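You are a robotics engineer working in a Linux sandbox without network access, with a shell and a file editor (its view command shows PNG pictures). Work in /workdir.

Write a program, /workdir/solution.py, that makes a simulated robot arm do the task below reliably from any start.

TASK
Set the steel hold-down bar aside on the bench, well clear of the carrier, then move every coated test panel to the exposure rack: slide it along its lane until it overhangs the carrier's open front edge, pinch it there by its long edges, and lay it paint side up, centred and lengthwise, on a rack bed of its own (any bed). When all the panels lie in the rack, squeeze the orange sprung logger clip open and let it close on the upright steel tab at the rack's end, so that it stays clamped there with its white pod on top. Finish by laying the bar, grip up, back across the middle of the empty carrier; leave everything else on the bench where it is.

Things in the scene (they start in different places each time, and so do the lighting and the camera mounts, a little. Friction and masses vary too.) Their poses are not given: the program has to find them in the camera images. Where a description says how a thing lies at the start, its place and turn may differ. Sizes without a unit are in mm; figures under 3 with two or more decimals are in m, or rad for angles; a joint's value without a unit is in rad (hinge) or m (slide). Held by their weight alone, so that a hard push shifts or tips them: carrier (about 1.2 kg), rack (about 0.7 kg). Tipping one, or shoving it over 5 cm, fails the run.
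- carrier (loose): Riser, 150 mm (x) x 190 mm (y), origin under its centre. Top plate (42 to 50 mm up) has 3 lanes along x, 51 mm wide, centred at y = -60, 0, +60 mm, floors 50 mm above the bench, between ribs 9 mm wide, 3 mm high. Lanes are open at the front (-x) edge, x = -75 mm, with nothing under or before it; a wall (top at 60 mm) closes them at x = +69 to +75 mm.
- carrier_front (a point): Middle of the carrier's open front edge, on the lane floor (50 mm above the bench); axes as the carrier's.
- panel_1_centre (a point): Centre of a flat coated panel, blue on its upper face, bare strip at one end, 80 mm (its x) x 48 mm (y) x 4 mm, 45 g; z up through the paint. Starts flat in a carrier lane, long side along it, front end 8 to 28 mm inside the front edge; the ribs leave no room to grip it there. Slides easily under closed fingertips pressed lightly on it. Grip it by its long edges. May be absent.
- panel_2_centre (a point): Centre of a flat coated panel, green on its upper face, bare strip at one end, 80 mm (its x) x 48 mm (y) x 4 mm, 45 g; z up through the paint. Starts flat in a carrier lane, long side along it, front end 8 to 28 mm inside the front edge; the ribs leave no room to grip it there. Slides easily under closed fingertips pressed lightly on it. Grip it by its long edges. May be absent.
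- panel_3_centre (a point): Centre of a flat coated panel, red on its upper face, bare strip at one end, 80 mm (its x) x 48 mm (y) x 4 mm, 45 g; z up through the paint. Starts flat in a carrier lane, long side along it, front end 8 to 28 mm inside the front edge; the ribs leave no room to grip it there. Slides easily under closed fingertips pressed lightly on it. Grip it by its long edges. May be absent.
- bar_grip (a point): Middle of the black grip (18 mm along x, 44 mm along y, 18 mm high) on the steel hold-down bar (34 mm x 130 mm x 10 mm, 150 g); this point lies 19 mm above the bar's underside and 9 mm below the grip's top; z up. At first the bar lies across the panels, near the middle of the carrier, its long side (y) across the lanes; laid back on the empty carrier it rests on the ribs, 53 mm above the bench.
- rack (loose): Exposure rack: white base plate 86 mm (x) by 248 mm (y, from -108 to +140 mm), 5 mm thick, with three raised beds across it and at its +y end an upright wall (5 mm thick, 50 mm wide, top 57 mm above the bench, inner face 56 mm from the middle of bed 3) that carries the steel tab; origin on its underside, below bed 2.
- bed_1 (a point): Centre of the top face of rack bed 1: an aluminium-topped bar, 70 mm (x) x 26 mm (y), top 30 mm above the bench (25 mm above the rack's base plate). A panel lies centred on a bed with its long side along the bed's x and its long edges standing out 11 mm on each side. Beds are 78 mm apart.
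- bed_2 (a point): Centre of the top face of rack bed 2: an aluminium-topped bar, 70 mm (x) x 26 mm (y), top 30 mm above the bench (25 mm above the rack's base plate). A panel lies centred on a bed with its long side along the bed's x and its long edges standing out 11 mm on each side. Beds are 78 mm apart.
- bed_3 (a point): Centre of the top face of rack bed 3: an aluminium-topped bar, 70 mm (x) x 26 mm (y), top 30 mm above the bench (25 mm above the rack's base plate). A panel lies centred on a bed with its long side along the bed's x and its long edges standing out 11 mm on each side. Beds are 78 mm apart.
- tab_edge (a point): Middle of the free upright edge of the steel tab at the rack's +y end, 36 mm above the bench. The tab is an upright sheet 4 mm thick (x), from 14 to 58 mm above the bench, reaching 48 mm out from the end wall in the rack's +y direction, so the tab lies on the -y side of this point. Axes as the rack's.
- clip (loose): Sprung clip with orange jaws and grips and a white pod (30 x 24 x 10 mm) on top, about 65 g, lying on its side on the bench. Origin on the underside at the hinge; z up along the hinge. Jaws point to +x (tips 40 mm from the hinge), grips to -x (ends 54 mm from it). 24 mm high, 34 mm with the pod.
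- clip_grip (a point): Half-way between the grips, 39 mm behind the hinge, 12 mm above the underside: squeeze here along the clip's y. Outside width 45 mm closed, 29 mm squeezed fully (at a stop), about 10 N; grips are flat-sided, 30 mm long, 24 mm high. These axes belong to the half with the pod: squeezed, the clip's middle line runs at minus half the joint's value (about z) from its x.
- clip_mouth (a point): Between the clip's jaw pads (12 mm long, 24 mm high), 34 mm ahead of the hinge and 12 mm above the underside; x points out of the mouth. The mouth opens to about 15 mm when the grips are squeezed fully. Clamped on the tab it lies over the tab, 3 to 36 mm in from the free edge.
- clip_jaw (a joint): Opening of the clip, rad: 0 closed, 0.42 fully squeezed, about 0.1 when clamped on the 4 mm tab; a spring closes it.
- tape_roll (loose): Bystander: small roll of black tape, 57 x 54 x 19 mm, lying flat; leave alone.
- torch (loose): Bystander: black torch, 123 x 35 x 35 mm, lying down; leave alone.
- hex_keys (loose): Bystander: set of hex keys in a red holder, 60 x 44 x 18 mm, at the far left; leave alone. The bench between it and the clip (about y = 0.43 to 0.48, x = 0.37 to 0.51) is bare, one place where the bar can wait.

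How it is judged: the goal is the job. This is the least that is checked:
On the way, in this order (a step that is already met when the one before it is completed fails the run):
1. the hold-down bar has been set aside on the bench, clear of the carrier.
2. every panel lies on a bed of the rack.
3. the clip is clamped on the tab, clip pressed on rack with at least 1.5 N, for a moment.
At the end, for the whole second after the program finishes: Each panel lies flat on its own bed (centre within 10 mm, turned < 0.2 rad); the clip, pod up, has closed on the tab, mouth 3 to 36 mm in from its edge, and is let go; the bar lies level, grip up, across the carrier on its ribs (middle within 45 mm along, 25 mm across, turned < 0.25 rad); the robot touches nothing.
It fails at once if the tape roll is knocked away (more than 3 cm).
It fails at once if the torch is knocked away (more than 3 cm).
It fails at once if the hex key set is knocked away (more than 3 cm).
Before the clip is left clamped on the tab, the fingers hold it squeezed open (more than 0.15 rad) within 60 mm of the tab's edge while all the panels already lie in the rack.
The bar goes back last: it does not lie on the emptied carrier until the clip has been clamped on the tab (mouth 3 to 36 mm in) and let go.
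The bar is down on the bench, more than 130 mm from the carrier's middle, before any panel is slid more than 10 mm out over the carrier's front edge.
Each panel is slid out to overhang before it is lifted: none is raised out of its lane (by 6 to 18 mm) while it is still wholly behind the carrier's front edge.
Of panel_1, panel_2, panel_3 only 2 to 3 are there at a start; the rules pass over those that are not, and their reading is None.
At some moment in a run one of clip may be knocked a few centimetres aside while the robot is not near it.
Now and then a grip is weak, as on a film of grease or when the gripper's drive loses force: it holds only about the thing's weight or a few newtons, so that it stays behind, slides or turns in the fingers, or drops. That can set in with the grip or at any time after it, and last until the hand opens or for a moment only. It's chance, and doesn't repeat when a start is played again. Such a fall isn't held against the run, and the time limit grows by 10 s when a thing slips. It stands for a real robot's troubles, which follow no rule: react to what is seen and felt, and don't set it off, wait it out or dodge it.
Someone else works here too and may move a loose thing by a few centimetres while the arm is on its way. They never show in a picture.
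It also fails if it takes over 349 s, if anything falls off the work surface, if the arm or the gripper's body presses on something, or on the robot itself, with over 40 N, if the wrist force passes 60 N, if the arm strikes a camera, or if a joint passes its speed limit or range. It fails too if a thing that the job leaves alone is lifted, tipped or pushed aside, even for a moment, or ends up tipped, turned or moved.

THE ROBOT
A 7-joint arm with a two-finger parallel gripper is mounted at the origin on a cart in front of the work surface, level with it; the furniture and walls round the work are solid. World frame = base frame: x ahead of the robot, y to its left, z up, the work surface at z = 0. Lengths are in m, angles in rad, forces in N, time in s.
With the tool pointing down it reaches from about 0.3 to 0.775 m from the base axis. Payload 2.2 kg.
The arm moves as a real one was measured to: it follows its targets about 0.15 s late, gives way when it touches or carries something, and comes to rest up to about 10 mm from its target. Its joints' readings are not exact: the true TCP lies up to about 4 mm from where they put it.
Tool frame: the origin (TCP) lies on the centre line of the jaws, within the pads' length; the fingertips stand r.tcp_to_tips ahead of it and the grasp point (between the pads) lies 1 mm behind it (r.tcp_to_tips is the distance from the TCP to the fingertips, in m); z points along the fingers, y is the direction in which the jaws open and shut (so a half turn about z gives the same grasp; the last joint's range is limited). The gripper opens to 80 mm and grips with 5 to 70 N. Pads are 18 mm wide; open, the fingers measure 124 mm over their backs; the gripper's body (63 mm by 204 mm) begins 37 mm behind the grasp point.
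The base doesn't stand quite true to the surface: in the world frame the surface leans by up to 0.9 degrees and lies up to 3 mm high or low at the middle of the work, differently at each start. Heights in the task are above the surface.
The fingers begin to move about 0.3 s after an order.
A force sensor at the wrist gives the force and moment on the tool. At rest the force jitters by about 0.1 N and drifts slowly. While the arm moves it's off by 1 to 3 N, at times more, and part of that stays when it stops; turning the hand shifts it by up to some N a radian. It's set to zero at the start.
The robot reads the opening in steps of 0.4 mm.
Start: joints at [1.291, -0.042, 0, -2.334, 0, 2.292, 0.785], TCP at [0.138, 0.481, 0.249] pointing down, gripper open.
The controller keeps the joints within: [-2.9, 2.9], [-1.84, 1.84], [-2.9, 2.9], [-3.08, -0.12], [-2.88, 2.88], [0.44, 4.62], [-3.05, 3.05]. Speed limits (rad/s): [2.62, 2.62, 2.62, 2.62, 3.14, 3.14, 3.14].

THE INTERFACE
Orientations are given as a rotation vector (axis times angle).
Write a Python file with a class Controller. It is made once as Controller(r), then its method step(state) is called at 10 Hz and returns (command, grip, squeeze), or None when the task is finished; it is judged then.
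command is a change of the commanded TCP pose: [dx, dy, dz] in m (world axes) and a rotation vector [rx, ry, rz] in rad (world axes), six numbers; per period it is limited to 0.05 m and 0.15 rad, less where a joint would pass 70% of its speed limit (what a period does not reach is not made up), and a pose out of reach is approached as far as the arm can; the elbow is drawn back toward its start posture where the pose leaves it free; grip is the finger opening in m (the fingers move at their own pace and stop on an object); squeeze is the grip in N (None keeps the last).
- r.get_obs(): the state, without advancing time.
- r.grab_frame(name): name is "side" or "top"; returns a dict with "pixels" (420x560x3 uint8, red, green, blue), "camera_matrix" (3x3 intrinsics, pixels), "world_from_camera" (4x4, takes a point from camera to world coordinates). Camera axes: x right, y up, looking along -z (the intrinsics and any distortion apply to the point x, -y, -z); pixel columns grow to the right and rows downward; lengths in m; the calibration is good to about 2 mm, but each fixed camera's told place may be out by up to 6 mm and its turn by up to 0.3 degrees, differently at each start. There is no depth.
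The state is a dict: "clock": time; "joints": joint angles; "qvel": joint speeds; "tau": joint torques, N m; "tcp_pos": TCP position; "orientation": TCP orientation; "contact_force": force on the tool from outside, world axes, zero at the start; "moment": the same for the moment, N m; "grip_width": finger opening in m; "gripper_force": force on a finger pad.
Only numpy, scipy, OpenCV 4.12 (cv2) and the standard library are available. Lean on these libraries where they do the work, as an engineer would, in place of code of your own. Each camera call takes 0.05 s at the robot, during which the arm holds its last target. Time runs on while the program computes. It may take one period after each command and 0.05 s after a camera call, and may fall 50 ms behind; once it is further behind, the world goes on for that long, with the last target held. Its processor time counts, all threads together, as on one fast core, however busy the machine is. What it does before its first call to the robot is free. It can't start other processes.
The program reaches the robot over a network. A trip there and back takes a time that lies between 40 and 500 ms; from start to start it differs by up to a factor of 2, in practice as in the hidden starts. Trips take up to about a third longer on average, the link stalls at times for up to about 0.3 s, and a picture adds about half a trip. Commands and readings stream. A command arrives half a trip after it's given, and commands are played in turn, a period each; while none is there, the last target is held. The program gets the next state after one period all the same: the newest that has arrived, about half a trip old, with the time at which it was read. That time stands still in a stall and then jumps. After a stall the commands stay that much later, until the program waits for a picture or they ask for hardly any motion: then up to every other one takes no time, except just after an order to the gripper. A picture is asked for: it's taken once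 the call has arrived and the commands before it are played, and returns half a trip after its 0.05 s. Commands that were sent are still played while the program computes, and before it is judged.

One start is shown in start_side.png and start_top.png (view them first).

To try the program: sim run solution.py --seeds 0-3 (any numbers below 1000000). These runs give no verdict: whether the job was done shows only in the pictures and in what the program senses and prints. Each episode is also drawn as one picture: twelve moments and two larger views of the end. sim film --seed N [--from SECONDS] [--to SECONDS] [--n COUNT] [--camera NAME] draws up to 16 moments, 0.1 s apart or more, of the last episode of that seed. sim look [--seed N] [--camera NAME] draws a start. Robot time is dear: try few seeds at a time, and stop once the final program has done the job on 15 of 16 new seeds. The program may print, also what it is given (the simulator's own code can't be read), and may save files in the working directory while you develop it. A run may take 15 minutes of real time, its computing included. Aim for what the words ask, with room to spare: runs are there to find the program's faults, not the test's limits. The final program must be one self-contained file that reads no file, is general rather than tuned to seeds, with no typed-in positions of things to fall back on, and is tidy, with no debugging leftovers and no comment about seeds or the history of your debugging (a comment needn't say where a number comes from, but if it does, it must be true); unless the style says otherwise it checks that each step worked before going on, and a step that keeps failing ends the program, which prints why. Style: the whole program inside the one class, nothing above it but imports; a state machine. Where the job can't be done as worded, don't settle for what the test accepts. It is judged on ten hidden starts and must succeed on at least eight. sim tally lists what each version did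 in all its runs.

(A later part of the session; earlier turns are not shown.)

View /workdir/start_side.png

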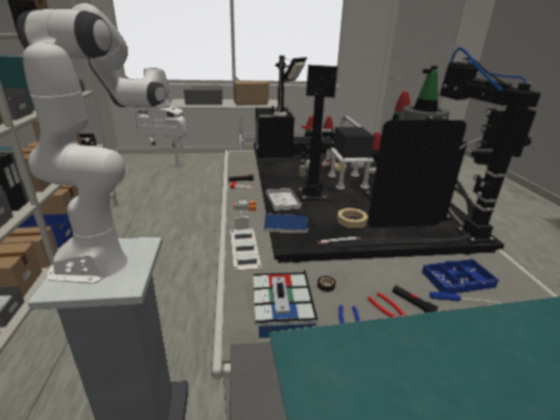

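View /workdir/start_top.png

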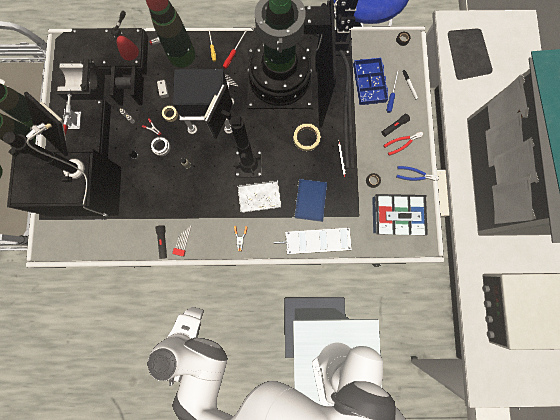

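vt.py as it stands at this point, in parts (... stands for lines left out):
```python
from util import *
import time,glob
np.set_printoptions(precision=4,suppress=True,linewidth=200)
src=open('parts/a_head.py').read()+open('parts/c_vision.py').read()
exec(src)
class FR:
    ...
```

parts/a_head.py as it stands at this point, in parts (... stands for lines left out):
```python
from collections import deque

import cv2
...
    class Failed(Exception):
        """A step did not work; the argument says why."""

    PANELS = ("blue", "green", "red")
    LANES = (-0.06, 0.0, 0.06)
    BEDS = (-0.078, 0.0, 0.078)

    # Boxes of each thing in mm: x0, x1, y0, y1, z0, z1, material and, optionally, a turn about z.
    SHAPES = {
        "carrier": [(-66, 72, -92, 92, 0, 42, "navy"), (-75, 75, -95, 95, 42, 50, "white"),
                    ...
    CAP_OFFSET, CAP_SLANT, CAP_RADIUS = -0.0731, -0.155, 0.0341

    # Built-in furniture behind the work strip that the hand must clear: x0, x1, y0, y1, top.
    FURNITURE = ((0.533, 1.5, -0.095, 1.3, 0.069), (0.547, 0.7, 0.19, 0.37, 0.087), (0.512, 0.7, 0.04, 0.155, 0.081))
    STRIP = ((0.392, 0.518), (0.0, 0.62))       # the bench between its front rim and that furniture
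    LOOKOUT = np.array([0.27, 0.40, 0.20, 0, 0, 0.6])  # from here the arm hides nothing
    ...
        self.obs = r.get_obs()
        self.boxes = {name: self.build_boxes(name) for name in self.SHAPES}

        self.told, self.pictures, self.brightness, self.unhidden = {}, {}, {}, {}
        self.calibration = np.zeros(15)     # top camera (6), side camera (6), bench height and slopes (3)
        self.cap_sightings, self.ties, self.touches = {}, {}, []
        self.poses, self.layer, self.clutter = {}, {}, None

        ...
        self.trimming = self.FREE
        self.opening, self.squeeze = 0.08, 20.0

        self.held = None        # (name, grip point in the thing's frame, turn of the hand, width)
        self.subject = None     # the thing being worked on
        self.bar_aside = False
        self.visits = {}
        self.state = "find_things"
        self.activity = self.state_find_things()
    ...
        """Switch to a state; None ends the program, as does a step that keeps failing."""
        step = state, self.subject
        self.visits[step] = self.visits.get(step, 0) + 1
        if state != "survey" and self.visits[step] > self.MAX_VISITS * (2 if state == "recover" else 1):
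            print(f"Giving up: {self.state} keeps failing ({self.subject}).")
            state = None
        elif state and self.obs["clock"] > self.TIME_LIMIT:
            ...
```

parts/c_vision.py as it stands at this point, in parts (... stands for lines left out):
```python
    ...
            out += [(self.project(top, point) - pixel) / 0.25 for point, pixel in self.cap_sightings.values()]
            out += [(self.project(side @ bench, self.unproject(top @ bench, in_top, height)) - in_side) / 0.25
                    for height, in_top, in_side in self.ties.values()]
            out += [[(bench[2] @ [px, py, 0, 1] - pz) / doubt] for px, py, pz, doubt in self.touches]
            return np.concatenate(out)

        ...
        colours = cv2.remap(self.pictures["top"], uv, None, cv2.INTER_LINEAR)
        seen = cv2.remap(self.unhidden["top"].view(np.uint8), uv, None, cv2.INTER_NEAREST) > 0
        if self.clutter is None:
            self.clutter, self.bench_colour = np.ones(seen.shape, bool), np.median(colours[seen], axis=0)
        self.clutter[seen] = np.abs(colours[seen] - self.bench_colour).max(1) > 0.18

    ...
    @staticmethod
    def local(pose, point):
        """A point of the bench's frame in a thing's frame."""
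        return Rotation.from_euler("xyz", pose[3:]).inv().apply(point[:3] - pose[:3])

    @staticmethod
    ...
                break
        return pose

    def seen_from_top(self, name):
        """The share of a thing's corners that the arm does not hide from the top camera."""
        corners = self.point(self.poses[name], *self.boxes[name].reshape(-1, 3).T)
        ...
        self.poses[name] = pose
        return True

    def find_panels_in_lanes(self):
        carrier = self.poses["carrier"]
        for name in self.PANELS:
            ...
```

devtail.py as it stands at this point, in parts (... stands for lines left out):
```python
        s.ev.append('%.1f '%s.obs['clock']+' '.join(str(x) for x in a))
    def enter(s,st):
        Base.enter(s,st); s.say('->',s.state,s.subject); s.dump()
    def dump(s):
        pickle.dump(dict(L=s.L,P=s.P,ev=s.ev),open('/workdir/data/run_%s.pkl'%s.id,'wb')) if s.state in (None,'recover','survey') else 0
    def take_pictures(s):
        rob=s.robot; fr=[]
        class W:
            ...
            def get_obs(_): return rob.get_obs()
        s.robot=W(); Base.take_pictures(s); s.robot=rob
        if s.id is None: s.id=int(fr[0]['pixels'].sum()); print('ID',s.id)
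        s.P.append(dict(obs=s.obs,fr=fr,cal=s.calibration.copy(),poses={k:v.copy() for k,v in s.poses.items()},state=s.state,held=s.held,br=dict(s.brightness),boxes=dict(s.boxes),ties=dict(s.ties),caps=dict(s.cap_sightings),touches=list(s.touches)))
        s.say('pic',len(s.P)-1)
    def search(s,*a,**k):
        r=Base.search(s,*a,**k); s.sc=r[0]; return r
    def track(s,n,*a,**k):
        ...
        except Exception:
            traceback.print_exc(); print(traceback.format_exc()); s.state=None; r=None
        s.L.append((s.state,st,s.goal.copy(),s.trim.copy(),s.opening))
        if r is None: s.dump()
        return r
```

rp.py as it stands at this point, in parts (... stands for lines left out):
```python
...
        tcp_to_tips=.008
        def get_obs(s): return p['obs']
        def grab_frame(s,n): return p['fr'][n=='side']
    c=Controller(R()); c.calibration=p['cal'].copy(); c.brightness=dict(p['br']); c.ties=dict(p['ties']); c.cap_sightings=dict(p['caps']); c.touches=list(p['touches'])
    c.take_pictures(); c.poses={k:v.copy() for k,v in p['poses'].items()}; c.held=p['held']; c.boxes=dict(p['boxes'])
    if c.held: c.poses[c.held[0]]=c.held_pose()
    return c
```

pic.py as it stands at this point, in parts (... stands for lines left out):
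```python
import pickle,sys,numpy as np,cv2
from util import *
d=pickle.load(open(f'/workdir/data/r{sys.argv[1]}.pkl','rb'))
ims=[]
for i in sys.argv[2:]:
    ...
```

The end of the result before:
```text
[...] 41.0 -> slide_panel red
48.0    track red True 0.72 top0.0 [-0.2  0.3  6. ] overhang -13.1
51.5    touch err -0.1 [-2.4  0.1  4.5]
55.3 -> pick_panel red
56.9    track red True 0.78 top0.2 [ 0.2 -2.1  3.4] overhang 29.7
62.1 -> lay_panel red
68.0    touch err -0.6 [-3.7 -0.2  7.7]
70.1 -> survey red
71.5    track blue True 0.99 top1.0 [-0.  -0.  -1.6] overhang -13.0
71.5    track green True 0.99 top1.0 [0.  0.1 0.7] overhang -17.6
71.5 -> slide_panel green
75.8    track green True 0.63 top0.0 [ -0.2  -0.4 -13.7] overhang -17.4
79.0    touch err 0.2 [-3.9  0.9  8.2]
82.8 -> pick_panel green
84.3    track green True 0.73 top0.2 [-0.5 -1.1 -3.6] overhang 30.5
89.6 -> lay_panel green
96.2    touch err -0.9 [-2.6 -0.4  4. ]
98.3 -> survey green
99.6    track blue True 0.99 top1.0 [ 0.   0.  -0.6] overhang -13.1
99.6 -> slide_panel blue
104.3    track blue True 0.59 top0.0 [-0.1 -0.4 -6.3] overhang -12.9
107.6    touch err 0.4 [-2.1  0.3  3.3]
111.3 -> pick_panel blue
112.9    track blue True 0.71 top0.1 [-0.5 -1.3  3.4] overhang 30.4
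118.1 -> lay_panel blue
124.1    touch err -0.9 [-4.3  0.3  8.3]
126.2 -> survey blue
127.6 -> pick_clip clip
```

```bash
cd /workdir; cat > parts/b_states.py <<'E'
    # ------------------------------------------------------------------ states

    def state_find_things(self):
        self.take_pictures()
        for name, swing in (("carrier", 0.7), ("rack", 0.6), ("clip", np.pi), ("bar", 0.7)):
            area, height = (self.around(self.poses["carrier"], 0.06), 0.054) if name == "bar" else (self.WORK_AREA, 0.0)
            score, pose = self.search(name, area, height, np.arange(-swing, swing, 0.1 if name == "clip" else 0.05))
            if score < 0.5:
                print(f"Giving up: the {name} is not to be seen.")
                return None
            self.poses[name] = self.refine(name, pose, cameras=("top",))
        self.find_panels_in_lanes()
        self.tie_cameras()
        yield
        return "feel_bench"

    def state_feel_bench(self):
        """Touch the bare bench to learn its height, and show the wrist's cap to the top camera."""
        hand = np.r_[self.bar_spot()[:2], self.robot.tcp_to_tips, 0, 0, np.pi / 4]
        self.opening = 0.0
        yield from self.travel(np.r_[hand[:2], 0.07, hand[3:]])
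        yield from self.look()
        yield from self.touch("bench", hand, 0.014)
        yield from self.travel(np.array([0.43, 0.08, self.TRAVEL_HEIGHT, 0, 0, np.pi / 4]))
        yield from self.look()
        self.subject = "bar"
        return "pick_bar"

    def state_survey(self):
        """Draw back, see where everything is and choose the next step."""
        yield from self.look_from_afar()
        for name in list(self.poses):
            self.locate(name)
        self.find_panels_in_lanes()
        if "bench" not in self.touches:
            return "feel_bench"

        carrier, bar = self.poses["carrier"], self.poses["bar"]
        waiting = [name for name in self.PANELS if name in self.poses and self.bed_of(self.poses[name]) is None]
        if not waiting and self.clip_is_clamped():
            if self.bar_is_home():
                print(f"Done at {self.obs['clock']:.1f} s.")
                return None
            self.subject = "bar"
            return "pick_bar"
        if bar[2] > 0.004 or np.linalg.norm(bar[:2] - carrier[:2]) < 0.2 or self.local(self.poses["rack"], bar)[1] < 0.25:
            self.subject = "bar"
            return "pick_bar"
        if not waiting:
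            self.subject = "clip"
            return "pick_clip"
        # A panel that is out of its lane comes first, then the lane nearest the rack.
        lanes = {name: self.lane_of(self.poses[name]) for name in waiting}
        self.subject = max(waiting, key=lambda name: 1 if lanes[name] is None else lanes[name])
        return "slide_panel" if self.needs_sliding(self.poses[self.subject]) else "pick_panel"

    def state_pick_bar(self):
        def top():
            return self.hand_for(self.poses["bar"], (0, 0, 0.028 + self.robot.tcp_to_tips), np.pi / 2)

        def grip():
            return self.best_grip("bar", [((0, 0, z), np.pi / 2, opening, 0) for z in (0.021, 0.025) for opening in (0.046, 0.032)])

        if "bar" not in self.touches:
            self.opening = 0.0
            yield from self.hover(top, 0.04, ["bar"])
            yield from self.touch("bar", top(), 0.013)
            yield from self.rise(0.015)
        else:
            self.opening = grip().opening
            yield from self.hover(lambda: grip().hand, 0.05, ["bar"])
        yield from self.grasp("bar", grip(), 0.018, 45)
        return self.placing_state()

    def state_park_bar(self):
        spot = self.bar_spot()
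        yield from self.carry_bar(spot)
        self.mark("bar", spot, True)    # should something be in the way there, the next try goes elsewhere
        yield from self.put_down(spot, 0.036)
        return "survey"

    def state_return_bar(self):
        def home():
            return self.poses["carrier"] + (0, 0, 0.053, 0, 0, 0)

        yield from self.carry_bar(home())
        yield from self.hover(lambda: self.hand_to_place(home()), 0.03, ["carrier"])
        yield from self.put_down(home(), 0.05)
        return "survey"

    def state_slide_panel(self):
        name = self.subject

        def press_point():
            carrier, panel = self.poses["carrier"], self.poses[name]
            if self.lane_of(panel) is None:
                raise self.Failed("it has left its lane")
            x = max(self.local(carrier, panel)[0] + 0.012, -0.06)
            return self.hand_for(carrier, (x, self.lane_of(panel), 0.054 + self.robot.tcp_to_tips), 0)

        self.opening = 0.0
        yield from self.hover(press_point, 0.045, ["carrier", name])
        distance = self.OVERHANG - self.overhang(self.poses[name])
        yaw = self.poses["carrier"][5]
        outward = -np.array([np.cos(yaw), np.sin(yaw)])
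        unloaded = yield from self.touch(name, press_point(), 0.005, relax=False)
        yield from self.drag(outward, distance, unloaded)
        self.poses[name][:2] += outward * distance
        yield from self.rise(0.015)
        return "pick_panel"

    def state_pick_panel(self):
        name = self.subject

        def grip():
            carrier, panel = self.poses["carrier"], self.poses[name]
            lane = self.lane_of(panel)
            if lane is None:
                return self.best_grip(name, [((x, 0, z), 0, opening, roll) for roll in (0, -panel[3] / 2)
                                             for opening in (0.064, 0.056)
                                             for x in (-0.006, 0.006, -0.018, 0.018, -0.028, 0.028, -0.035, 0.035)
                                             for z in (0.003, 0.006, 0.009)])
            panel[:2], panel[5] = self.point(carrier, self.local(carrier, panel)[0], lane)[:2], carrier[5]
            at = (self.overhang(panel) - 0.04 - min(self.PINCH, self.overhang(panel) - 0.011), 0, 0.003)
            return self.Grip(self.hand_for(panel, at, 0), at, 0, 0.068)

        self.opening = grip().opening
        yield from self.hover(lambda: grip().hand, 0.05, ["carrier", name])
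        if self.needs_sliding(self.poses[name]):
            return "slide_panel"
        yield from self.grasp(name, grip(), 0.048, 40)
        return "lay_panel"

    def state_lay_panel(self):
        name = self.subject
        others = [self.local(self.poses["rack"], self.poses[other]) for other in self.PANELS
                  if other in self.poses and other != name]
        room = {y: min([max(abs(at[0]) - 0.03, abs(at[1] - y)) for at in others], default=1) for y in self.BEDS}
        # Farthest first, so that no panel is carried over another; the bed by the wall only if it is needed.
        bed = max([y for y in self.BEDS[:len(others) + 1] if room[y] > 0.06], default=max(room, key=room.get))

        def short_of_furniture(hand):
            """The hand's pose, drawn back so that the panel passes in front of the furniture."""
            return hand - np.eye(6)[0] * max(0, self.pose_in(hand)[0] + 0.045 - self.FURNITURE[:, 0].min())

        def waiting_pose():
            return short_of_furniture(self.hand_to_place(self.bed_pose(bed)))

        here = self.hand()
        if here[0] - short_of_furniture(here)[0] > 0.01:
            yield from self.move(short_of_furniture(here), speed=0.1)
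        yield from self.hover(waiting_pose, 0.035, ["rack"], 0.072)
        aim, low = self.hand_to_place(self.bed_pose(bed)), np.eye(6)[2] * 0.011
        if aim[0] - waiting_pose()[0] > 0.002 and not (yield from self.feel(waiting_pose() + low, 0.04, 4.0)):
            yield from self.feel(aim + low, 0.02)
        yield from self.put_down(self.bed_pose(bed), 0.058)
        return "survey"

    def state_pick_clip(self):
        if self.clip_grip(self.poses["clip"]) is not None:
            self.opening = 0.062
            yield from self.hover(lambda: self.hand_for(self.poses["clip"], (-0.039, 0, 0.02), np.pi), 0.06, ["clip"])
        grip = self.clip_grip(self.poses["clip"])
        if grip is None:
            return "lift_clip_by_pod"
        yield from self.grasp("clip", grip, 0.028, 28)
        return "clamp_clip"

    def state_lift_clip_by_pod(self):
        """The hand has no room to squeeze the clip where it lies, so it is moved first."""
        def grip():
            return self.best_grip("clip", [((0.001, 0, 0.034), side + skew, 0.05, 0)
                                           for skew in (0, 0.3, -0.3) for side in (0, np.pi / 2)])

        self.opening = 0.05
        yield from self.hover(lambda: grip().hand, 0.05, ["clip"])
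        yield from self.grasp("clip", grip(), 0.024 if abs(np.cos(grip().turn)) > 0.7 else 0.030, 30)
        return "set_down_clip"

    def state_set_down_clip(self):
        tab = self.point(self.poses["rack"], 0, self.TAB_EDGE)
        spots = [np.array([x, y, 0, 0, 0, yaw]) for y in np.arange(tab[1] + 0.04, 0.52, 0.012)
                 for x, yaw in ((0.435, np.pi), (0.425, np.pi + 0.5), (0.42, 1.5 * np.pi))]
        spots = [spot for spot in spots if self.headroom(self.hand_for(spot, (-0.039, 0, 0.02), np.pi), 0.076, "clip") > 0]
        spot = self.bare_spot("clip", spots, self.hand()[1])
        above = self.hand_to_place(spot) + (0, 0, 0.034, 0, 0, 0)
        yield from self.travel(above, self.clip_travel_height(above))
        self.mark("clip", spot, True)
        yield from self.put_down(spot, 0.062 if self.squeezing_clip() else 0.046)
        return "survey"

    def state_clamp_clip(self):
        """Push the open clip over the tab and rest its pod on the tab's top, so that it cannot tip when let go."""
        sideways = 0.0

        def hand_at(depth, lift):
            rack = self.poses["rack"]
            hinge = self.point(rack, sideways, self.TAB_EDGE - depth + 0.034, 0.058 - 0.024 + lift)
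            return self.hand_to_place(np.r_[hinge, 0, 0, rack[5] - np.pi / 2])

        yield from self.hover(lambda: hand_at(-0.026, 0.005), 0, ["rack"], self.clip_travel_height(hand_at(-0.026, 0.005)))
        if not self.firm() or self.droop() > 0.13:
            print(f"{self.obs['clock']:.1f} s: the clip is not held well; setting it down to grip it again.")
            return "set_down_clip"
        sideways = -np.clip(self.clip_offset(), -0.008, 0.008) / 2      # side camera and arm are trusted alike
        for lift in (0.005, 0.009):
            yield from self.move(hand_at(-0.014, lift), speed=0.04)
            yield from self.settle(0.0015)
            blocked = yield from self.feel(hand_at(self.MOUTH_DEPTH, lift), 0.018, 1.6)
            depth = self.mouth_on_tab(self.held_pose())[1]
            if not blocked or depth > self.MOUTH_DEPTH - 0.004:
                break
        if depth < 0.008:
            yield from self.move(hand_at(-0.026, 0.005), speed=0.04)
            raise self.Failed("the jaws ran into the tab")
        yield from self.feel(hand_at(depth if blocked else self.MOUTH_DEPTH, -0.0015), 0.008, 1.2)
        yield from self.release(next((opening for opening in (0.072, 0.062)
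                                      if self.headroom(self.hand(), opening, "clip") > 0), 0.052))
        self.boxes["clip"] = self.build_boxes("clip", 0.1)
        return "survey"

    def state_recover(self):
        """Back off after a failed step, then carry on from what is held and seen."""
        self.goal, self.trimming = self.hand_in_world(), self.TOUCHING
        yield from self.wait(6)
        if self.held and self.obs["grip_width"] > 0.01:
            tries = self.visits.get((self.placing_state(), self.subject), 0)
            if tries < self.MAX_VISITS - 1 and (self.holding() or self.subject == "clip"):
                yield from self.rise(0.015)
                return self.placing_state()
            yield from self.feel(np.r_[self.hand()[:2], 0.008, self.hand()[3:]], 0.02)
        if self.obs["grip_width"] > 0.01 and self.opening == 0:
            yield from self.release(0.062 if self.subject == "clip" else min(self.obs["grip_width"] + 0.012, 0.08))
        self.let_go()
        return "survey"

    # ------------------------------------------------------------------ how the job stands

    def lane_of(self, panel):
        """The y of the carrier's lane that a panel lies in, or None."""
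        carrier = self.poses["carrier"]
        x, y, z = self.local(carrier, panel)
        lane = min(self.LANES, key=lambda middle: abs(middle - y))
        lies_in = abs(y - lane) < 0.006 and -0.08 < x < 0.035 and abs(z - 0.05) < 0.003
        return lane if lies_in and abs(self.wrap(panel[5] - carrier[5])) < 0.13 else None

    def overhang(self, panel):
        return -0.075 - (self.local(self.poses["carrier"], panel)[0] - 0.04)

    def needs_sliding(self, panel):
        return self.lane_of(panel) is not None and self.overhang(panel) < 0.025

    def bed_pose(self, bed):
        """Where a panel belongs on a bed: centred, unless the rack stands so far back that it would meet the furniture."""
        rack = self.poses["rack"]
        excess = self.point(rack, 0.04, bed)[0] + 0.024 * abs(np.sin(rack[5])) + 0.001 - self.FURNITURE[0, 0]
        return np.r_[self.point(rack, -np.clip(excess, 0, 0.007), bed, 0.03), 0, 0, rack[5]]

    def bed_of(self, panel):
        """The y of the bed that a panel lies on properly, or None."""
        rack = self.poses["rack"]
        x, y, z = self.local(rack, panel)
        bed = min(self.BEDS, key=lambda middle: abs(middle - y))
        centred = np.hypot(x, y - bed) < 0.0088 and np.linalg.norm((panel - self.bed_pose(bed))[:2]) < 0.0065
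        flat = abs(z - 0.03) < 0.003 and not panel[3:5].any()
        return bed if centred and flat and abs(self.wrap(panel[5] - rack[5], np.pi)) < 0.13 else None

    def mouth_on_tab(self, clip):
        """Where the clip's mouth is: how far beside the tab, how far in from its edge, how high."""
        x, y, z = self.local(self.poses["rack"], self.point(clip, 0.034, 0, 0.012))
        return x, self.TAB_EDGE - y, z

    def clip_is_clamped(self):
        clip = self.poses["clip"]
        beside, depth, height = self.mouth_on_tab(clip)
        return abs(beside) < 0.005 and 0.006 < depth < 0.033 and height > 0.025 and np.abs(clip[3:5]).max() < 0.3

    def bar_is_home(self):
        carrier, bar = self.poses["carrier"], self.poses["bar"]
        x, y, z = self.local(carrier, bar)
        return (abs(x) < 0.025 and abs(y) < 0.015 and abs(z - 0.053) < 0.004 and not bar[3:5].any()
                and abs(self.wrap(bar[5] - carrier[5], np.pi)) < 0.15)

    def placing_state(self):
        """The state that puts the held thing where it belongs."""
        if self.subject == "bar":
            racked = all(self.bed_of(self.poses[name]) is not None for name in self.PANELS if name in self.poses)
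            return "return_bar" if racked and self.clip_is_clamped() else "park_bar"
        if self.subject == "clip":
            return "clamp_clip" if self.squeezing_clip() and self.firm() else "set_down_clip"
        return "lay_panel"

    def squeezing_clip(self):
        return self.held.name == "clip" and self.held.at[0] < -0.02

    def holding(self):
        """Whether the held thing is still between the fingers; a weak grip lets the clip's spring push them apart."""
        return -0.004 < self.obs["grip_width"] - self.held.width < (0.03 if self.squeezing_clip() else 0.004)

    def firm(self):
        return self.obs["gripper_force"] > 0.65 * self.squeeze

    # ------------------------------------------------------------------ planning

    def hand_for(self, pose, at, turn, roll=0.0):
        """The hand's pose at a point of a thing, turned about the thing's z; yaw suits the last joint's range."""
        position = self.point(pose, *at)
        angles = (Rotation.from_euler("xyz", pose[3:]) * Rotation.from_euler("XZ", [roll, turn])).as_euler("xyz")
        angles[2] = self.neutral_yaw(position) + self.wrap(angles[2] - self.neutral_yaw(position))
        return np.r_[position, angles]

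    @staticmethod
    def neutral_yaw(position):
        """The hand's yaw at which the last joint is in the middle of its range."""
        return np.arctan2(position[1], position[0]) + np.pi / 4

    def turnable(self, hand):
        return abs(hand[5] - self.neutral_yaw(hand)) < 2.6 and np.abs(hand[3:5]).max() < 0.8

    def hand_to_place(self, pose):
        """The hand's pose that brings the held thing to a pose; the bar and the panels may lie either way round."""
        options = [self.hand_for(pose + (0, 0, 0, 0, 0, half), self.held.at, self.held.turn)
                   for half in ((0,) if self.held.name == "clip" else (0, np.pi))]
        return min(options, key=lambda hand: abs(hand[5] - self.goal[5]) + 10 * (not self.turnable(hand)))

    def pose_in(self, hand):
        """The pose of the held thing for a pose of the hand."""
        rotation = Rotation.from_euler("xyz", hand[3:]) * Rotation.from_euler("z", -self.held.turn)
        return np.r_[hand[:3] - rotation.apply(self.held.at), rotation.as_euler("xyz")]

    def held_pose(self):
        return self.pose_in(self.hand())

    def headroom(self, hand, opening, ignore):
        """How far the hand, at a pose, stays above the bench, the furniture and the other things."""
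        body = [(x, y, 0.036) for x in (-0.024, 0, 0.024) for y in np.linspace(-0.102, 0.102, 19)]
        fingers = [(x, side * (opening / 2 + y), z) for x in (-0.009, 0, 0.009) for side in (-1, 1)
                   for y, z in ((0, -0.0085), (0.008, -0.0085), (0.014, 0.012), (0.02, 0.028))]
        points = self.point(hand, *np.transpose(body + fingers))
        room = points[:, 2].min()
        solids = [(points, self.FURNITURE)] + [(self.local(pose, points), self.blocks[name])
                                               for name, pose in self.poses.items() if name != ignore]
        for spots, blocks in solids:
            x, y, z = spots.T[..., None]
            x0, x1, y0, y1, top = blocks.T
            over = (x > x0 - 0.003) & (x < x1 + 0.003) & (y > y0 - 0.003) & (y < y1 + 0.003)
            room = (z - top)[over].min(initial=room)
        return room

    def best_grip(self, name, options):
        """The first of some grips (point, turn, opening, roll) that the hand has room for, either way round."""
        for at, turn, opening, roll in options:
            grips = [self.Grip(self.hand_for(self.poses[name], at, turn + half, roll), at, turn + half, opening)
                     for half in (0, np.pi)]
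            grips = [grip for grip in grips if self.turnable(grip.hand)]
            if grips and self.headroom(grips[0].hand, opening, name) > 0:
                return min(grips, key=lambda grip: abs(grip.hand[5] - self.goal[5]))
        raise self.Failed("the hand has no room to grip it")

    def clip_grip(self, clip):
        """A grip on the clip's handles, as deep and upright as the hand has room for, or None."""
        for roll in (0, 0.1, -0.1, 0.2, -0.2):
            for height in (0.018, 0.022):
                at = (-0.039, 0, height)
                hand = self.hand_for(clip, at, np.pi, roll)
                if self.turnable(hand) and self.headroom(hand, 0.066, "clip") > 0:
                    return self.Grip(hand, at, np.pi, 0.062)
        return None

    def clip_travel_height(self, end):
        """Low, so that a fall does no harm, unless the way to a pose leads over the rack."""
        way = np.linspace(self.hand(), end, 10)
        outline = np.vstack([self.point(self.pose_in(hand), [0.04, 0.04, -0.05, -0.05], [-0.012, 0.012, -0.04, 0.04], [0] * 4)
                             for hand in way])
        x, y, _ = self.local(self.poses["rack"], outline).T
        return self.held.at[2] + (0.07 if ((y < 0.15) | ((y < self.TAB_EDGE + 0.01) & (abs(x) < 0.04))).any() else 0.038)

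    def mark(self, name, pose, cluttered):
        """Note on the map of the strip that a thing's place is taken or has become bare."""
        corners = self.point(pose, *self.boxes[name].reshape(-1, 3).T)[:, :2]
        outline = cv2.convexHull(np.round((corners - np.array(self.STRIP)[:, 0]) / 0.002).astype(np.int32)[:, ::-1].copy())
        cv2.fillConvexPoly(self.clutter, outline, int(cluttered))
        if not cluttered:
            cv2.polylines(self.clutter, [outline], True, 0, 7)

    def bare_spot(self, name, candidates, preferred_y):
        """Of some poses, the one that leaves a thing most bare bench around it, near a preferred y."""
        distance = cv2.distanceTransform(1 - self.clutter, cv2.DIST_L2, 5) * 0.002
        low, high = self.boxes[name].min((0, 1)), self.boxes[name].max((0, 1))
        footprint = np.array([(x, y, 0) for x in np.linspace(low[0], high[0], 9) for y in np.linspace(low[1], high[1], 9)])

        def margin(pose):
            cells = (self.point(pose, *footprint.T)[:, :2] - np.array(self.STRIP)[:, 0]) / 0.002
            return map_coordinates(distance, cells.T, order=1, mode="nearest").min()

        spot = max(candidates, key=lambda pose: min(margin(pose), 0.04) - 0.04 * abs(pose[1] - preferred_y), default=None)
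        if spot is None or margin(spot) < 0.003:
            raise self.Failed("there is no bare bench to put it on")
        return spot

    def bar_spot(self):
        """A bare place across the strip, beyond the room that the clip needs at the tab."""
        first = self.point(self.poses["rack"], 0, self.TAB_EDGE)[1] + 0.08
        return self.bare_spot("bar", [np.array([0.447, y, 0, 0, 0, np.pi / 2 + turn])
                                      for y in np.arange(first, 0.56, 0.005) for turn in (0, -0.25, 0.25)], 0.47)

    # ------------------------------------------------------------------ handling

    def look(self):
        """Let the arm come to rest and take pictures."""
        yield from self.wait(4)
        for _ in range(12):
            before = self.obs["tcp_pos"]
            yield
            if np.linalg.norm(self.obs["tcp_pos"] - before) < 0.001 and np.abs(self.obs["qvel"]).max() < 0.06:
                break
        self.take_pictures()
        if self.held:
            self.poses[self.held.name] = self.held_pose()

    def look_from_afar(self):
        """Take pictures with the empty hand drawn back from the bench, so that it hides nothing."""
        here = self.hand()
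        y = np.clip(here[1], 0.19, 0.4) if here[1] > 0.15 else -0.19
        yaw = np.pi if here[5] > 2 and y > 0 else 0
        yield from self.travel(np.array([0.27, y, self.TRAVEL_HEIGHT + 0.01, 0, 0, yaw]))
        yield from self.look()

    def hover(self, target, height, names, travel_height=TRAVEL_HEIGHT):
        """Go to a height above a target pose of the hand and check that the things it depends on have not moved."""
        for _ in range(3):
            aim = target()
            yield from self.travel(aim + (0, 0, height, 0, 0, 0), travel_height)
            yield from self.look()
            moved = [name for name in names if not self.track(name)]
            if moved and self.held:
                self.follow(moved[0])
            elif moved:
                yield from self.look_from_afar()
                for name in names:
                    self.locate(name)
            else:
                change = target() - aim
                if np.linalg.norm(change[:3]) < 0.008 and abs(change[5]) < 0.15:
                    return
        raise self.Failed("the target does not keep still")

    def touch(self, name, hand, tolerance, relax=True):
        """Lower the fingertips onto a surface at about a pose and learn the bench's height; returns the force before."""
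        if (yield from self.feel(hand + (0, 0, tolerance + 0.004, 0, 0, 0), 0.04, 4.0)):
            raise self.Failed("something is in the way")
        yield from self.settle(0.003)
        unloaded = self.obs["contact_force"].copy()
        if not (yield from self.feel(hand - (0, 0, tolerance + 0.008, 0, 0, 0), 0.012, 2.0, relax)):
            raise self.Failed("the fingertips met nothing")
        if abs(self.hand()[2] - hand[2]) > tolerance:
            raise self.Failed(f"the fingertips met something {1000 * (self.hand()[2] - hand[2]):.0f} mm off the expected height")
        self.touches[name] = self.obs["tcp_pos"] - (0, 0, hand[2])
        self.calibrate()
        return unloaded

    def drag(self, direction, distance, unloaded):
        """Move the fingertips along a level direction while pressing down lightly."""
        start = self.obs["tcp_pos"][:2].copy()
        for _ in range(3):      # friction makes the arm stop short, so the rest follows in shorter strokes
            left = distance - (self.obs["tcp_pos"][:2] - start) @ direction
            if left < 0.002:
                return
            origin, ticks = self.goal[:2].copy(), int(left / 0.003) + 2
            for tick in range(1, ticks + 7):
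                force = self.obs["contact_force"] - unloaded
                if abs(force[:2] @ direction) > 7:
                    raise self.Failed("the panel is stuck")
                self.goal[:2] = origin + direction * left * self.ease(tick / ticks)
                self.goal[2] += np.clip(0.00012 * (force[2] - 4.0), -0.0006, 0.001)
                yield

    def grasp(self, name, grip, width, squeeze):
        """Lower the open hand to a grip, close it and lift; a grip that feels or looks weak is made again."""
        pose, self.squeeze = self.poses[name].copy(), squeeze
        yield from self.fingers(grip.opening)
        blocked = yield from self.feel(grip.hand + (0, 0, 0.02, 0, 0, 0), 0.05, 4.0)
        if not blocked:
            yield from self.settle(0.002)
            blocked = yield from self.feel(grip.hand, 0.02, 2.5)
        if not blocked:
            yield from self.settle()
        if self.hand()[2] - grip.hand[2] > 0.004:
            raise self.Failed("the fingers landed on something")
        for _ in range(3):
            self.trimming = self.TOUCHING
            yield from self.fingers(0.0)
            if self.obs["grip_width"] < width - 0.003 or (self.firm() and self.obs["grip_width"] > width + 0.003):
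                raise self.Failed(f"the fingers closed to {1000 * self.obs['grip_width']:.0f} mm, not {1000 * width:.0f} mm")
            if self.firm():
                # The jaws centre the thing and square it up; along the pads it stays where it was.
                turn = np.round(grip.turn / (np.pi / 2)) * np.pi / 2
                jaws, at = np.array([-np.sin(turn), np.cos(turn), 0]), self.local(pose, self.hand())
                self.held = self.Held(name, at - jaws * (jaws @ (at - grip.at)), turn, width)
                self.boxes[name] = self.build_boxes(name, 0.42 * self.squeezing_clip())
                yield from self.rise(0.018)
                if self.firm() and name in self.PANELS:
                    yield from self.look()
                if self.firm() and not (name in self.PANELS and self.droop() > 0.15):
                    self.mark(name, pose, False)
                    return
                yield from self.feel(grip.hand, 0.03, 4.0)
                yield from self.settle(0.002)
            print(f"{self.obs['clock']:.1f} s: the grip on {name} is weak; gripping again.")
            yield from self.release(grip.opening)
        raise self.Failed("the grip stays weak")

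    def carry_bar(self, pose):
        """Carry the bar lengthwise along the middle of the strip to above a pose."""
        start, end = self.hand(), self.hand_to_place(pose) + (0, 0, 0.03, 0, 0, 0)
        height = self.held.at[2] + 0.09
        if abs(end[1] - start[1]) > 0.3:
            stations = [y for y in (-0.1, 0.3) if min(start[1], end[1]) < y < max(start[1], end[1])]
            way = [np.array([0.45, y, height, 0, 0, np.pi / 2]) for y in sorted(stations, reverse=bool(end[1] < start[1]))]
            yield from self.rise(height - start[2])
            yield from self.move(*way, np.r_[end[:2], height, end[3:]])
        yield from self.travel(end, height)

    def put_down(self, pose, opening):
        """Lower the held thing onto its place and let go."""
        hand = self.hand_to_place(pose)
        if not (yield from self.feel(hand + (0, 0, 0.009, 0, 0, 0), 0.04, 3.0)):
            yield from self.settle(0.0015)
            yield from self.feel(hand - (0, 0, 0.012, 0, 0, 0), 0.012, 2.0)
        if self.hand()[2] - hand[2] > 0.004 and self.held.name != "bar":
            # It has turned in the fingers: ease the grip, so that it levels out as it is pressed down.
            self.squeeze = 13 if self.squeezing_clip() else 5
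            yield from self.wait(5)
            yield from self.feel(hand - (0, 0, 0.002, 0, 0, 0), 0.014, 4.0)
        if not -0.009 < self.hand()[2] - hand[2] < 0.013:
            self.squeeze = 30
            raise self.Failed(f"it came to rest {1000 * (self.hand()[2] - hand[2]):.0f} mm off the expected height")
        yield from self.release(opening)

    def release(self, opening):
        self.let_go()
        self.trimming = self.TOUCHING
        yield from self.fingers(opening)

    def let_go(self):
        """Stop following the held thing through the arm; it is expected where the hand has it now."""
        if self.held:
            self.poses[self.held.name] = self.held_pose() * (1, 1, 1, 0, 0, 1)
            self.boxes[self.held.name] = self.build_boxes(self.held.name)
            self.unsettled.add(self.held.name)
        self.held = None

    def fingers(self, opening):
        """Order an opening and wait until the fingers have reached it or stopped on something."""
        self.opening = opening
        widths = deque(maxlen=4)
        for tick in range(35):
            widths.append(self.obs["grip_width"])
            if abs(widths[-1] - opening) < 0.0012 or (tick > 11 and np.ptp(widths) < 0.0005):
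                return
            yield

    # ------------------------------------------------------------------ arm motion

    def hand_in_world(self):
        rotation = Rotation.from_rotvec(self.obs["orientation"]) * Rotation.from_euler("x", np.pi)
        pose = np.r_[self.obs["tcp_pos"], rotation.as_euler("xyz")]
        pose[5] = self.neutral_yaw(pose) + self.wrap(pose[5] - self.neutral_yaw(pose))
        return pose

    def bench_level(self, pose):
        """What turns a pose over the bench into one in the world, when added to it."""
        return np.eye(6)[2] * (self.world_from_bench(self.calibration[12:])[2] @ [pose[0], pose[1], 0, 1])

    def hand(self):
        """The hand's measured pose over the bench; with all angles 0 it points down, jaws along y."""
        pose = self.hand_in_world()
        return pose - self.bench_level(pose)

    def command(self):
        """The step toward the goal, with a slowly learnt trim that takes out the arm's sag and friction."""
        turn = Rotation.from_euler("xyz", self.goal[3:]) * Rotation.from_euler("x", np.pi)
        self.recent_goals.append((self.goal[:3].copy(), turn))
        self.recent_trims.append(self.trim.copy())
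        oldest, oldest_turn = self.recent_goals[0]
        slow = np.linalg.norm(oldest - self.goal[:3]) < 0.03 and (oldest_turn * turn.inv()).magnitude() < 0.1
        if slow and np.linalg.norm(self.obs["contact_force"]) < 8:
            # The readings lag, so they are held against the nearest recent goal, less the trim still on its way.
            actual = Rotation.from_rotvec(self.obs["orientation"]).inv()
            error = np.r_[min((position - self.obs["tcp_pos"] for position, _ in self.recent_goals), key=np.linalg.norm),
                          min(((rotation * actual).as_rotvec() for _, rotation in self.recent_goals), key=np.linalg.norm)]
            error -= self.trim - self.recent_trims[0]
            error[:3] *= self.trimming
            limit = np.repeat([0.004, 0.02], 3)
            self.trim = np.clip(self.trim + 0.4 * np.clip(error, -limit, limit), -3.5 * limit, 3.5 * limit)
        position, rotation = self.sent
        shift = self.goal[:3] + self.trim[:3] - position
        spin = (Rotation.from_rotvec(self.trim[3:]) * turn * rotation.inv()).as_rotvec()
        shift *= min(1, 0.045 / (np.linalg.norm(shift) + 1e-9))
        spin *= min(1, 0.14 / (np.linalg.norm(spin) + 1e-9))
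        self.sent = position + shift, Rotation.from_rotvec(spin) * rotation
        return np.r_[shift, spin]

    @staticmethod
    def ease(share):
        share = min(share, 1.0)
        return share * share * (3 - 2 * share)

    @staticmethod
    def wait(ticks):
        for _ in range(ticks):
            yield

    def move(self, *hands, speed=0.2):
        """Move the goal smoothly through some poses of the hand."""
        self.trimming = self.FREE
        path = np.array([self.goal] + [hand + self.bench_level(hand) for hand in hands])
        legs = np.diff(path, axis=0)
        times = np.r_[0, np.cumsum(1e-6 + np.maximum(np.linalg.norm(legs[:, :3], axis=1) / speed,
                                                     np.linalg.norm(legs[:, 3:], axis=1) / 0.8))]
        ticks = int(10 * times[-1]) + 3
        for tick in range(1, ticks + 1):
            self.goal = np.array([np.interp(times[-1] * self.ease(tick / ticks), times, values) for values in path.T])
            yield

    def rise(self, height):
        """Go straight up, and wait until the hand really has."""
        start, top = self.goal - self.bench_level(self.goal), self.hand()[2] + height
        yield from self.move(np.r_[start[:2], top, start[3:]], speed=0.1)
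        for _ in range(12):
            if self.hand()[2] > top - 0.004 - 0.25 * height:
                return
            yield

    def travel(self, hand, height=TRAVEL_HEIGHT):
        """Go to a pose: straight if it is close, otherwise up, over at a safe height, and down."""
        start = self.goal - self.bench_level(self.goal)
        if np.linalg.norm(hand[:2] - start[:2]) > (0.04 if self.held is None else 0.02) or abs(hand[5] - start[5]) > 0.5:
            if start[2] < height - 0.004:
                yield from self.rise(height - self.hand()[2])
            yield from self.move(np.r_[hand[:2], max(height, hand[2]), hand[3:]])
            if hand[2] > height - 0.001:
                return
            yield from self.wait(2)
        yield from self.move(hand, speed=0.09)

    def settle(self, tolerance=0.001):
        """Wait, for a limited time, until the hand is at the goal."""
        for _ in range(20):
            error = self.hand_in_world() - self.goal
            if np.linalg.norm(error[:3]) < tolerance and np.abs(error[3:]).max() < 12 * tolerance:
                return
            yield

    def feel(self, hand, speed, threshold=3.0, relax=True):
        """Move straight toward a pose until a force opposes it; True if one did."""
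        start, end = self.goal.copy(), hand + self.bench_level(hand)
        length = np.linalg.norm(end[:3] - start[:3])
        direction = (end[:3] - start[:3]) / (length + 1e-9)
        ticks, tick, felt = int(10 * max(length / speed, np.linalg.norm(end[3:] - start[3:]) / 0.3)) + 1, 0, 0
        unloaded = self.obs["contact_force"].copy()
        self.trimming = self.FREE if speed > 0.015 else self.LEVEL
        while tick < ticks + 4:
            opposing = (unloaded - self.obs["contact_force"]) @ direction
            felt = felt + 1 if opposing > threshold else 0
            if felt >= 3 or opposing > 3 * threshold:
                if relax:
                    self.goal[:3] += direction * min(0, (self.obs["tcp_pos"] - self.goal[:3]) @ direction + 0.001)
                self.trimming = self.TOUCHING
                return True
            if not felt:
                tick += 1
                self.goal = start + (end - start) * min(tick / ticks, 1)
                unloaded += 0.1 * (self.obs["contact_force"] - unloaded) * (opposing < threshold / 2)
            yield
        return False

E
python3 - <<'E'
h=open('parts/a_head.py').read()
h=h.replace("import deque","import deque, namedtuple")
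h=h.replace('''    PANELS = (''','''    # A grip: the hand's pose, the point in the thing's frame, the hand's turn about the thing's z, the opening before.
    Grip = namedtuple("Grip", "hand at turn opening")
    Held = namedtuple("Held", "name at turn width")

    PANELS = (''',1)
h=h.replace('''    BEDS = (-0.078, 0.0, 0.078)
''','''    BEDS = (-0.078, 0.0, 0.078)
    TAB_EDGE = 0.187        # along the rack's y
''')
h=h.replace("FURNITURE = ((0.533, 1.5, -0.095, 1.3, 0.069), (0.547, 0.7, 0.19, 0.37, 0.087), (0.512, 0.7, 0.04, 0.155, 0.081))","FURNITURE = np.array([(0.533, 1.5, -0.095, 1.3, 0.069), (0.547, 0.7, 0.19, 0.37, 0.087),\n                          (0.512, 0.7, 0.04, 0.155, 0.081)])")
import re
h=re.sub(r"    LOOKOUT = .*\n","",h)
h=re.sub(r"    MOUTH_HEIGHT, MOUTH_DEPTH = .*\n","    MOUTH_DEPTH = 0.024     # how far the clip's mouth goes over the tab: its pod then overlaps the tab too\n",h)
h=h.replace('''
        self.told, self.pic''','''        self.blocks = {name: np.array([(*box[:, :2].min(0), *box.max(0)) for box in boxes])[:, [0, 2, 1, 3, 4]]
                       for name, boxes in self.boxes.items()}

        self.told, self.pic''')
h=h.replace("self.touches = {}, {}, []","self.touches = {}, {}, {}")
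h=h.replace('''        self.held = None        # (name, grip point in the thing's frame, turn of the hand, width)
''','''        self.held = None
''').replace('''        self.bar_aside = False
''','''        self.unsettled = set()  # things that were let go and have not been seen since
''')
h=h.replace('''        if state != "survey" and self.visits[step] > self.MAX_VISITS * (2 if state == "recover" else 1):
            print(f"Giving up: {self.state} keeps failing ({self.subject}).")''','''        if state != "survey" and self.visits[step] > self.MAX_VISITS * (2 if state == "recover" else 1):
            print(f"Giving up: {self.state if state == 'recover' else state} keeps failing ({self.subject}).")''')
open('parts/a_head.py','w').write(h)

v=open('parts/c_vision.py').read()
v=v.replace("/ doubt] for px, py, pz, doubt in self.touches]","/ 0.0007] for px, py, pz in self.touches.values()]")
v=v.replace("np.ones(seen.shape, bool), np.median","np.ones(seen.shape, np.uint8), np.median")
a=v.index("    def seen_from_top(");b=v.index("    def find_panels_in_lanes")
v=v[:a]+'''    def seen_from_top(self, name, pose):
        """Whether the arm hides little of a thing from the top camera."""
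        corners = self.point(pose, *self.boxes[name].reshape(-1, 3).T)
        u, v = np.round(self.project(self.view("top"), corners)).astype(int).T
        return self.unhidden["top"][v, u].mean() > 0.7

    @staticmethod
    def around(point, reach):
        return (point[0] - reach, point[0] + reach), (point[1] - reach, point[1] + reach)

    def search_near(self, name):
        old = self.poses[name]
        swing = 0.8 if name == "clip" else 0.4
        return self.search(name, self.around(old, 0.065), old[2], old[5] + np.arange(-swing, swing + 0.01, 0.08))

    def track(self, name):
        """Check on a thing near where it was, and update its pose if the view is good; False if it is in doubt."""
        old = self.poses[name]
        in_lane = name in self.PANELS and self.lane_of(old) is not None
        score, found = self.search_near(name)
        stayed = self.search(name, self.around(old, 0.005), old[2], old[5] + np.array([-0.08, 0, 0.08]))[0] > 0.85 * score
        start = old if stayed else np.r_[found[:3], old[3:5], found[5]]
        if self.seen_from_top(name, start):
            if score < (0.25 if in_lane else 0.5):      # the bar may hide much of a panel in its lane
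                return False
            self.poses[name] = self.refine(name, start, cameras=("top",))
            return True
        # The blurred side view shows whether a thing has moved, and how far out a panel is, but little more.
        if in_lane and score > 0.45:
            self.poses[name] = self.refine(name, start)
            return self.lane_of(self.poses[name]) is not None
        return stayed and score > 0.25

    def follow(self, name):
        """Update the pose of a thing that has moved, from a view that the arm partly hides."""
        score, found = self.search_near(name)
        if score < 0.25:
            raise self.Failed(f"the {name} is not to be seen")
        self.poses[name] = self.refine(name, found)

    def locate(self, name):
        """Find a thing in a clear view; one that was let go or has gone may lie anywhere, at any height and tilt."""
        if not self.track(name):
            yaws = np.arange(0, np.pi if name == "bar" else 2 * np.pi, 0.05 if name in ("carrier", "rack") else 0.12)
            score, self.poses[name] = self.search(name, self.WORK_AREA, 0.02, yaws, ("top",))
            if score < 0.35:
                raise self.Failed(f"the {name} is not to be seen")
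        elif name not in self.unsettled:
            return
        self.unsettled.discard(name)
        # The top camera gives a line of sight, the side camera the height along it.
        pose = self.poses[name]
        pixel = self.project(self.view("top"), pose[:3])
        heights = np.arange(0, 0.07, 0.005)
        scores = np.array([self.search(name, self.around(self.unproject(self.view("top"), pixel, height), 0.002),
                                       height, [pose[5]], ("side",))[0] for height in heights])
        height = np.average(heights, weights=scores >= 0.85 * scores.max())
        pose = np.r_[self.unproject(self.view("top"), pixel, height), 0, 0, pose[5]]
        pose = self.refine(name, self.refine(name, pose, range(6)), range(6))
        support = min(self.supports(name, pose), key=lambda level: abs(level - pose[2]))
        if np.abs(pose[3:5]).max() < 0.12 and abs(support - pose[2]) < 0.006:
            pose = self.refine(name, np.r_[pose[:2], support, 0, 0, pose[5]], cameras=("top",))
        self.poses[name] = pose

    def supports(self, name, pose):
        """The heights at which a level thing can rest at a place."""
        x, y, _ = np.abs(self.local(self.poses["carrier"], pose))
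        if x < 0.08 and y < 0.1 and name != "carrier":
            return [0.053 if name == "bar" else 0.05]
        x, y, _ = self.local(self.poses["rack"], pose)
        return [0.005, 0.03] if abs(x) < 0.043 and -0.108 < y < 0.14 and name != "rack" else [0.0]

    def droop(self):
        """How far (rad) the held panel or clip has swung down in the fingers, as the side camera sees its far end."""
        name, at, pose = self.held.name, self.held.at, self.held_pose()
        side = -1 if at[0] > 0 else 1
        if name == "clip":
            look, marks = "orange", [(0.037, y, z) for y in (-0.0105, 0.0105) for z in (0.003, 0.012, 0.021)]
        else:
            look, marks = name, [(x, y, 0.004) for x in (0.026, 0.035) for y in np.linspace(-0.022, 0.022, 7)]
        angles = np.arange(-0.25, 0.9, 0.025)
        swung = np.array([Rotation.from_euler("y", angle).apply(marks - at) + at for angle in angles])
        uv = self.project(self.view("side"), self.point(pose, *swung.reshape(-1, 3).T)).reshape(len(angles), -1, 2)
        uv = uv.astype(np.float32)
        seen = cv2.remap(self.unhidden["side"].view(np.uint8), uv, None, cv2.INTER_NEAREST)
        scores = (self.likeness(cv2.remap(self.pictures["side"], uv, None, cv2.INTER_LINEAR), look) * seen).mean(1)
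        if side < 0 or seen.mean() < 0.3 or scores.max() < 0.1:
            return 0.0      # the hand hides it
        return np.average(angles, weights=scores >= 0.85 * scores.max())

    def clip_offset(self):
        """How far, along the rack's x, the side camera sees the held clip from where the arm says it is."""
        expected = self.held_pose()
        seen = self.refine("clip", expected, (0, 1), ("side",))
        rack = self.refine("rack", self.poses["rack"], cameras=("side",))
        return self.local(rack, seen)[0] - self.local(self.poses["rack"], expected)[0]

'''+v[b:]
v=v.replace('''        side = -1 if at[0] > 0 else 1
''','').replace("if side < 0 or seen","if at[0] > -0.015 or seen").replace("return 0.0      # the hand hides it","return 0.0      # it is held near its middle, or the hand hides it")
v=v.replace("inv().apply(point[:3] - pose[:3])","inv().apply(point[..., :3] - pose[:3])")
open('parts/c_vision.py','w').write(v)

d=open('devtail.py').read()
a=d.index("    def search(");b=d.index("    def step(")
d=d[:a]+'''    def search_near(s,n):
        r=Base.search_near(s,n); s.sc=r[0]; return r
    def info(s,n):
        p=s.poses[n]
        if n in s.PANELS: return 'overhang %.1f'%(1e3*s.overhang(p)) if s.lane_of(p) is not None else ('rack-local',(s.local(s.poses['rack'],p)*1e3).round(1))
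        if n=='clip' and p[2]>.002: return 'mouth',(np.array(s.mouth_on_tab(p))*1e3).round(1)
        return ''
    def track(s,n):
        old=s.poses[n].copy(); r=Base.track(s,n); d=(s.poses[n]-old)*1e3
        if not r or n==s.subject or np.abs(d[:2]).max()>1.5 or s.sc<.5: s.say('   track',n,r,'%.2f'%s.sc,'top' if s.seen_from_top(n,old) else 'side',d[[0,1,5]].round(1),s.info(n))
        return r
    def supports(s,n,p):
        s.say('   free fit',n,p.round(4)); return Base.supports(s,n,p)
    def locate(s,n):
        u=n in s.unsettled; Base.locate(s,n)
        if u: s.say('   LOC',n,s.poses[n].round(4),s.info(n))
    def calibrate(s):
        if s.touches and len(s.touches)!=getattr(s,'nt',0):
            s.nt=len(s.touches); t=list(s.touches.values())[-1]; s.say('   touch err %.1f'%(1e3*(t[2]-s.bench_level(t)[2])))
        Base.calibrate(s)
    def clip_offset(s):
        r=Base.clip_offset(s); s.say('   clip_offset %.4f'%r); return r
    def droop(s):
        r=Base.droop(s); s.say('   droop %.3f'%r); return r
    def grasp(s,n,g,*a):
        s.say('   grasp',n,g.hand.round(3),np.round(g.at,3),g.opening); return Base.grasp(s,n,g,*a)
    def release(s,o):
        s.say('   release',s.held and s.held_pose().round(4), s.held and s.held.name=='clip' and np.round(s.mouth_on_tab(s.held_pose()),4),s.obs['contact_force'].round(1)); return Base.release(s,o)
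'''+d[b:]
d=d.replace("if s.state in (None,'recover','survey') else 0","if s.state in (None,) else 0").replace("def dump(s):\n","def dump(s):\n        if s.state is None: s.P=[dict(p,fr=[dict(f,pixels=cv2.imencode('.png',f['pixels'])[1] if f['pixels'].ndim==3 else f['pixels']) for f in p['fr']]) for p in s.P]\n")
d=d.replace("held=s.held,","held=s.held and tuple(s.held),unsettled=set(s.unsettled),subject=s.subject,").replace("touches=list(s.touches)","touches=dict(s.touches)")
d=d.replace("        if r is None: s.dump()","        if r is None: s.dump()\n        elif np.linalg.norm(st['contact_force'])>30 or st['clock']>346:\n            k=s.state; s.state=None; s.dump(); s.state=k")
open('devtail.py','w').write(d)
r=open('rp.py').read().replace("c.touches=list(p['touches'])","c.touches=dict(p['touches']) if isinstance(p['touches'],dict) else {i:t[:3] for i,t in enumerate(p['touches'])}").replace("c.held=p['held'];","c.held=p['held'] and c.Held(*p['held']); c.unsettled=set(p.get('unsettled',())); c.subject=p.get('subject');")
open('rp.py','w').write(r)
p=open('pic.py').read().replace("d=pickle.load(open(f'/workdir/data/r{sys.argv[1]}.pkl','rb'))","from rp import load\nd=load(sys.argv[1])")
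open('pic.py','w').write(p)
E
bash build.sh; python3 - <<'E'
from rp import *
import time
for s,ii in ((0,(9,13,20,21)),(1,(10,14,18,26,27)),(2,(10,14,17,24,25)),(4,(10,17,21,22))):
    d=load(s)
    for i in ii:
        c=at(d,i); print(s,i,c.held.name,round(c.droop(),3))
for s,i,n in ((0,23,'clip'),(1,31,'clip'),(4,14,'green'),(2,20,'green'),(2,27,'bar'),(4,24,'bar'),(1,22,'clip'),(1,22,'red'),(1,22,'blue')):
    c=at(load(s),i); c.unsettled.add(n); o=c.poses[n].copy(); f=c.supports; c.supports=lambda n,p:(print('  free',p),f(n,p))[1]; t=time.time(); c.locate(n); print(s,i,n,c.poses[n],'%.2f s'%(time.time()-t))
for s,i,n in ((2,28,'bar'),(4,25,'bar'),(1,21,'clip')):
    c=at(load(s),i); print(s,i,n,c.track(n))
E
```

```text
0 9 red 0.3
0 13 blue 0.012
0 20 clip -0.025
0 21 clip -0.038
1 10 red -0.0
1 14 green -0.013
1 18 blue 0.0
1 26 clip -0.025
1 27 clip -0.025
2 10 red 0.046
2 14 green -0.113
2 17 green 0.0
2 24 clip -0.05
2 25 clip -0.063
4 10 red 0.087
4 17 green 0.0
4 21 clip -0.025
4 22 clip -0.05
  free [ 0.4399  0.2384  0.0102 -0.0215 -0.1317 -1.5296]
0 23 clip [ 0.4399  0.2384  0.0102 -0.0215 -0.1317 -1.5296] 0.27 s
  free [ 0.4516  0.1702  0.0045 -0.1024  0.0045 -1.5028]
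1 31 clip [ 0.4544  0.1702  0.      0.      0.     -1.4848] 0.40 s
  free [ 0.4266 -0.1414  0.0015 -0.0216 -0.0278 -0.1868]
4 14 green [ 0.4259 -0.1418  0.      0.      0.     -0.1953] 0.19 s
  free [ 0.4977 -0.0451  0.0308  0.0294  0.0308  0.0721]
2 20 green [ 0.4977 -0.0451  0.03    0.      0.      0.0639] 0.24 s
  free [ 0.4439  0.4603  0.0042 -0.0008  0.0571 -1.5756]
2 27 bar [ 0.4444  0.4603  0.      0.      0.     -1.5757] 0.31 s
  free [ 0.445   0.4581  0.0031 -0.0047  0.002  -1.5919]
4 24 bar [ 0.4452  0.4586  0.      0.      0.     -1.5918] 0.14 s
  free [ 0.4056  0.2053  0.0001 -0.0498 -0.0136 -3.0655]
1 22 clip [ 0.4066  0.2037  0.      0.      0.     -3.0472] 0.26 s
  free [ 0.4639  0.0323  0.0299 -0.1025 -0.0494  0.032 ]
1 22 red [0.4633 0.0324 0.03   0.     0.     0.0228] 0.34 s
  free [ 0.475  -0.124   0.0306 -0.0464 -0.0356  0.0203]
1 22 blue [ 0.4751 -0.1241  0.03    0.      0.      0.0228] 0.28 s
2 28 bar True
4 25 bar True
1 21 clip True
```

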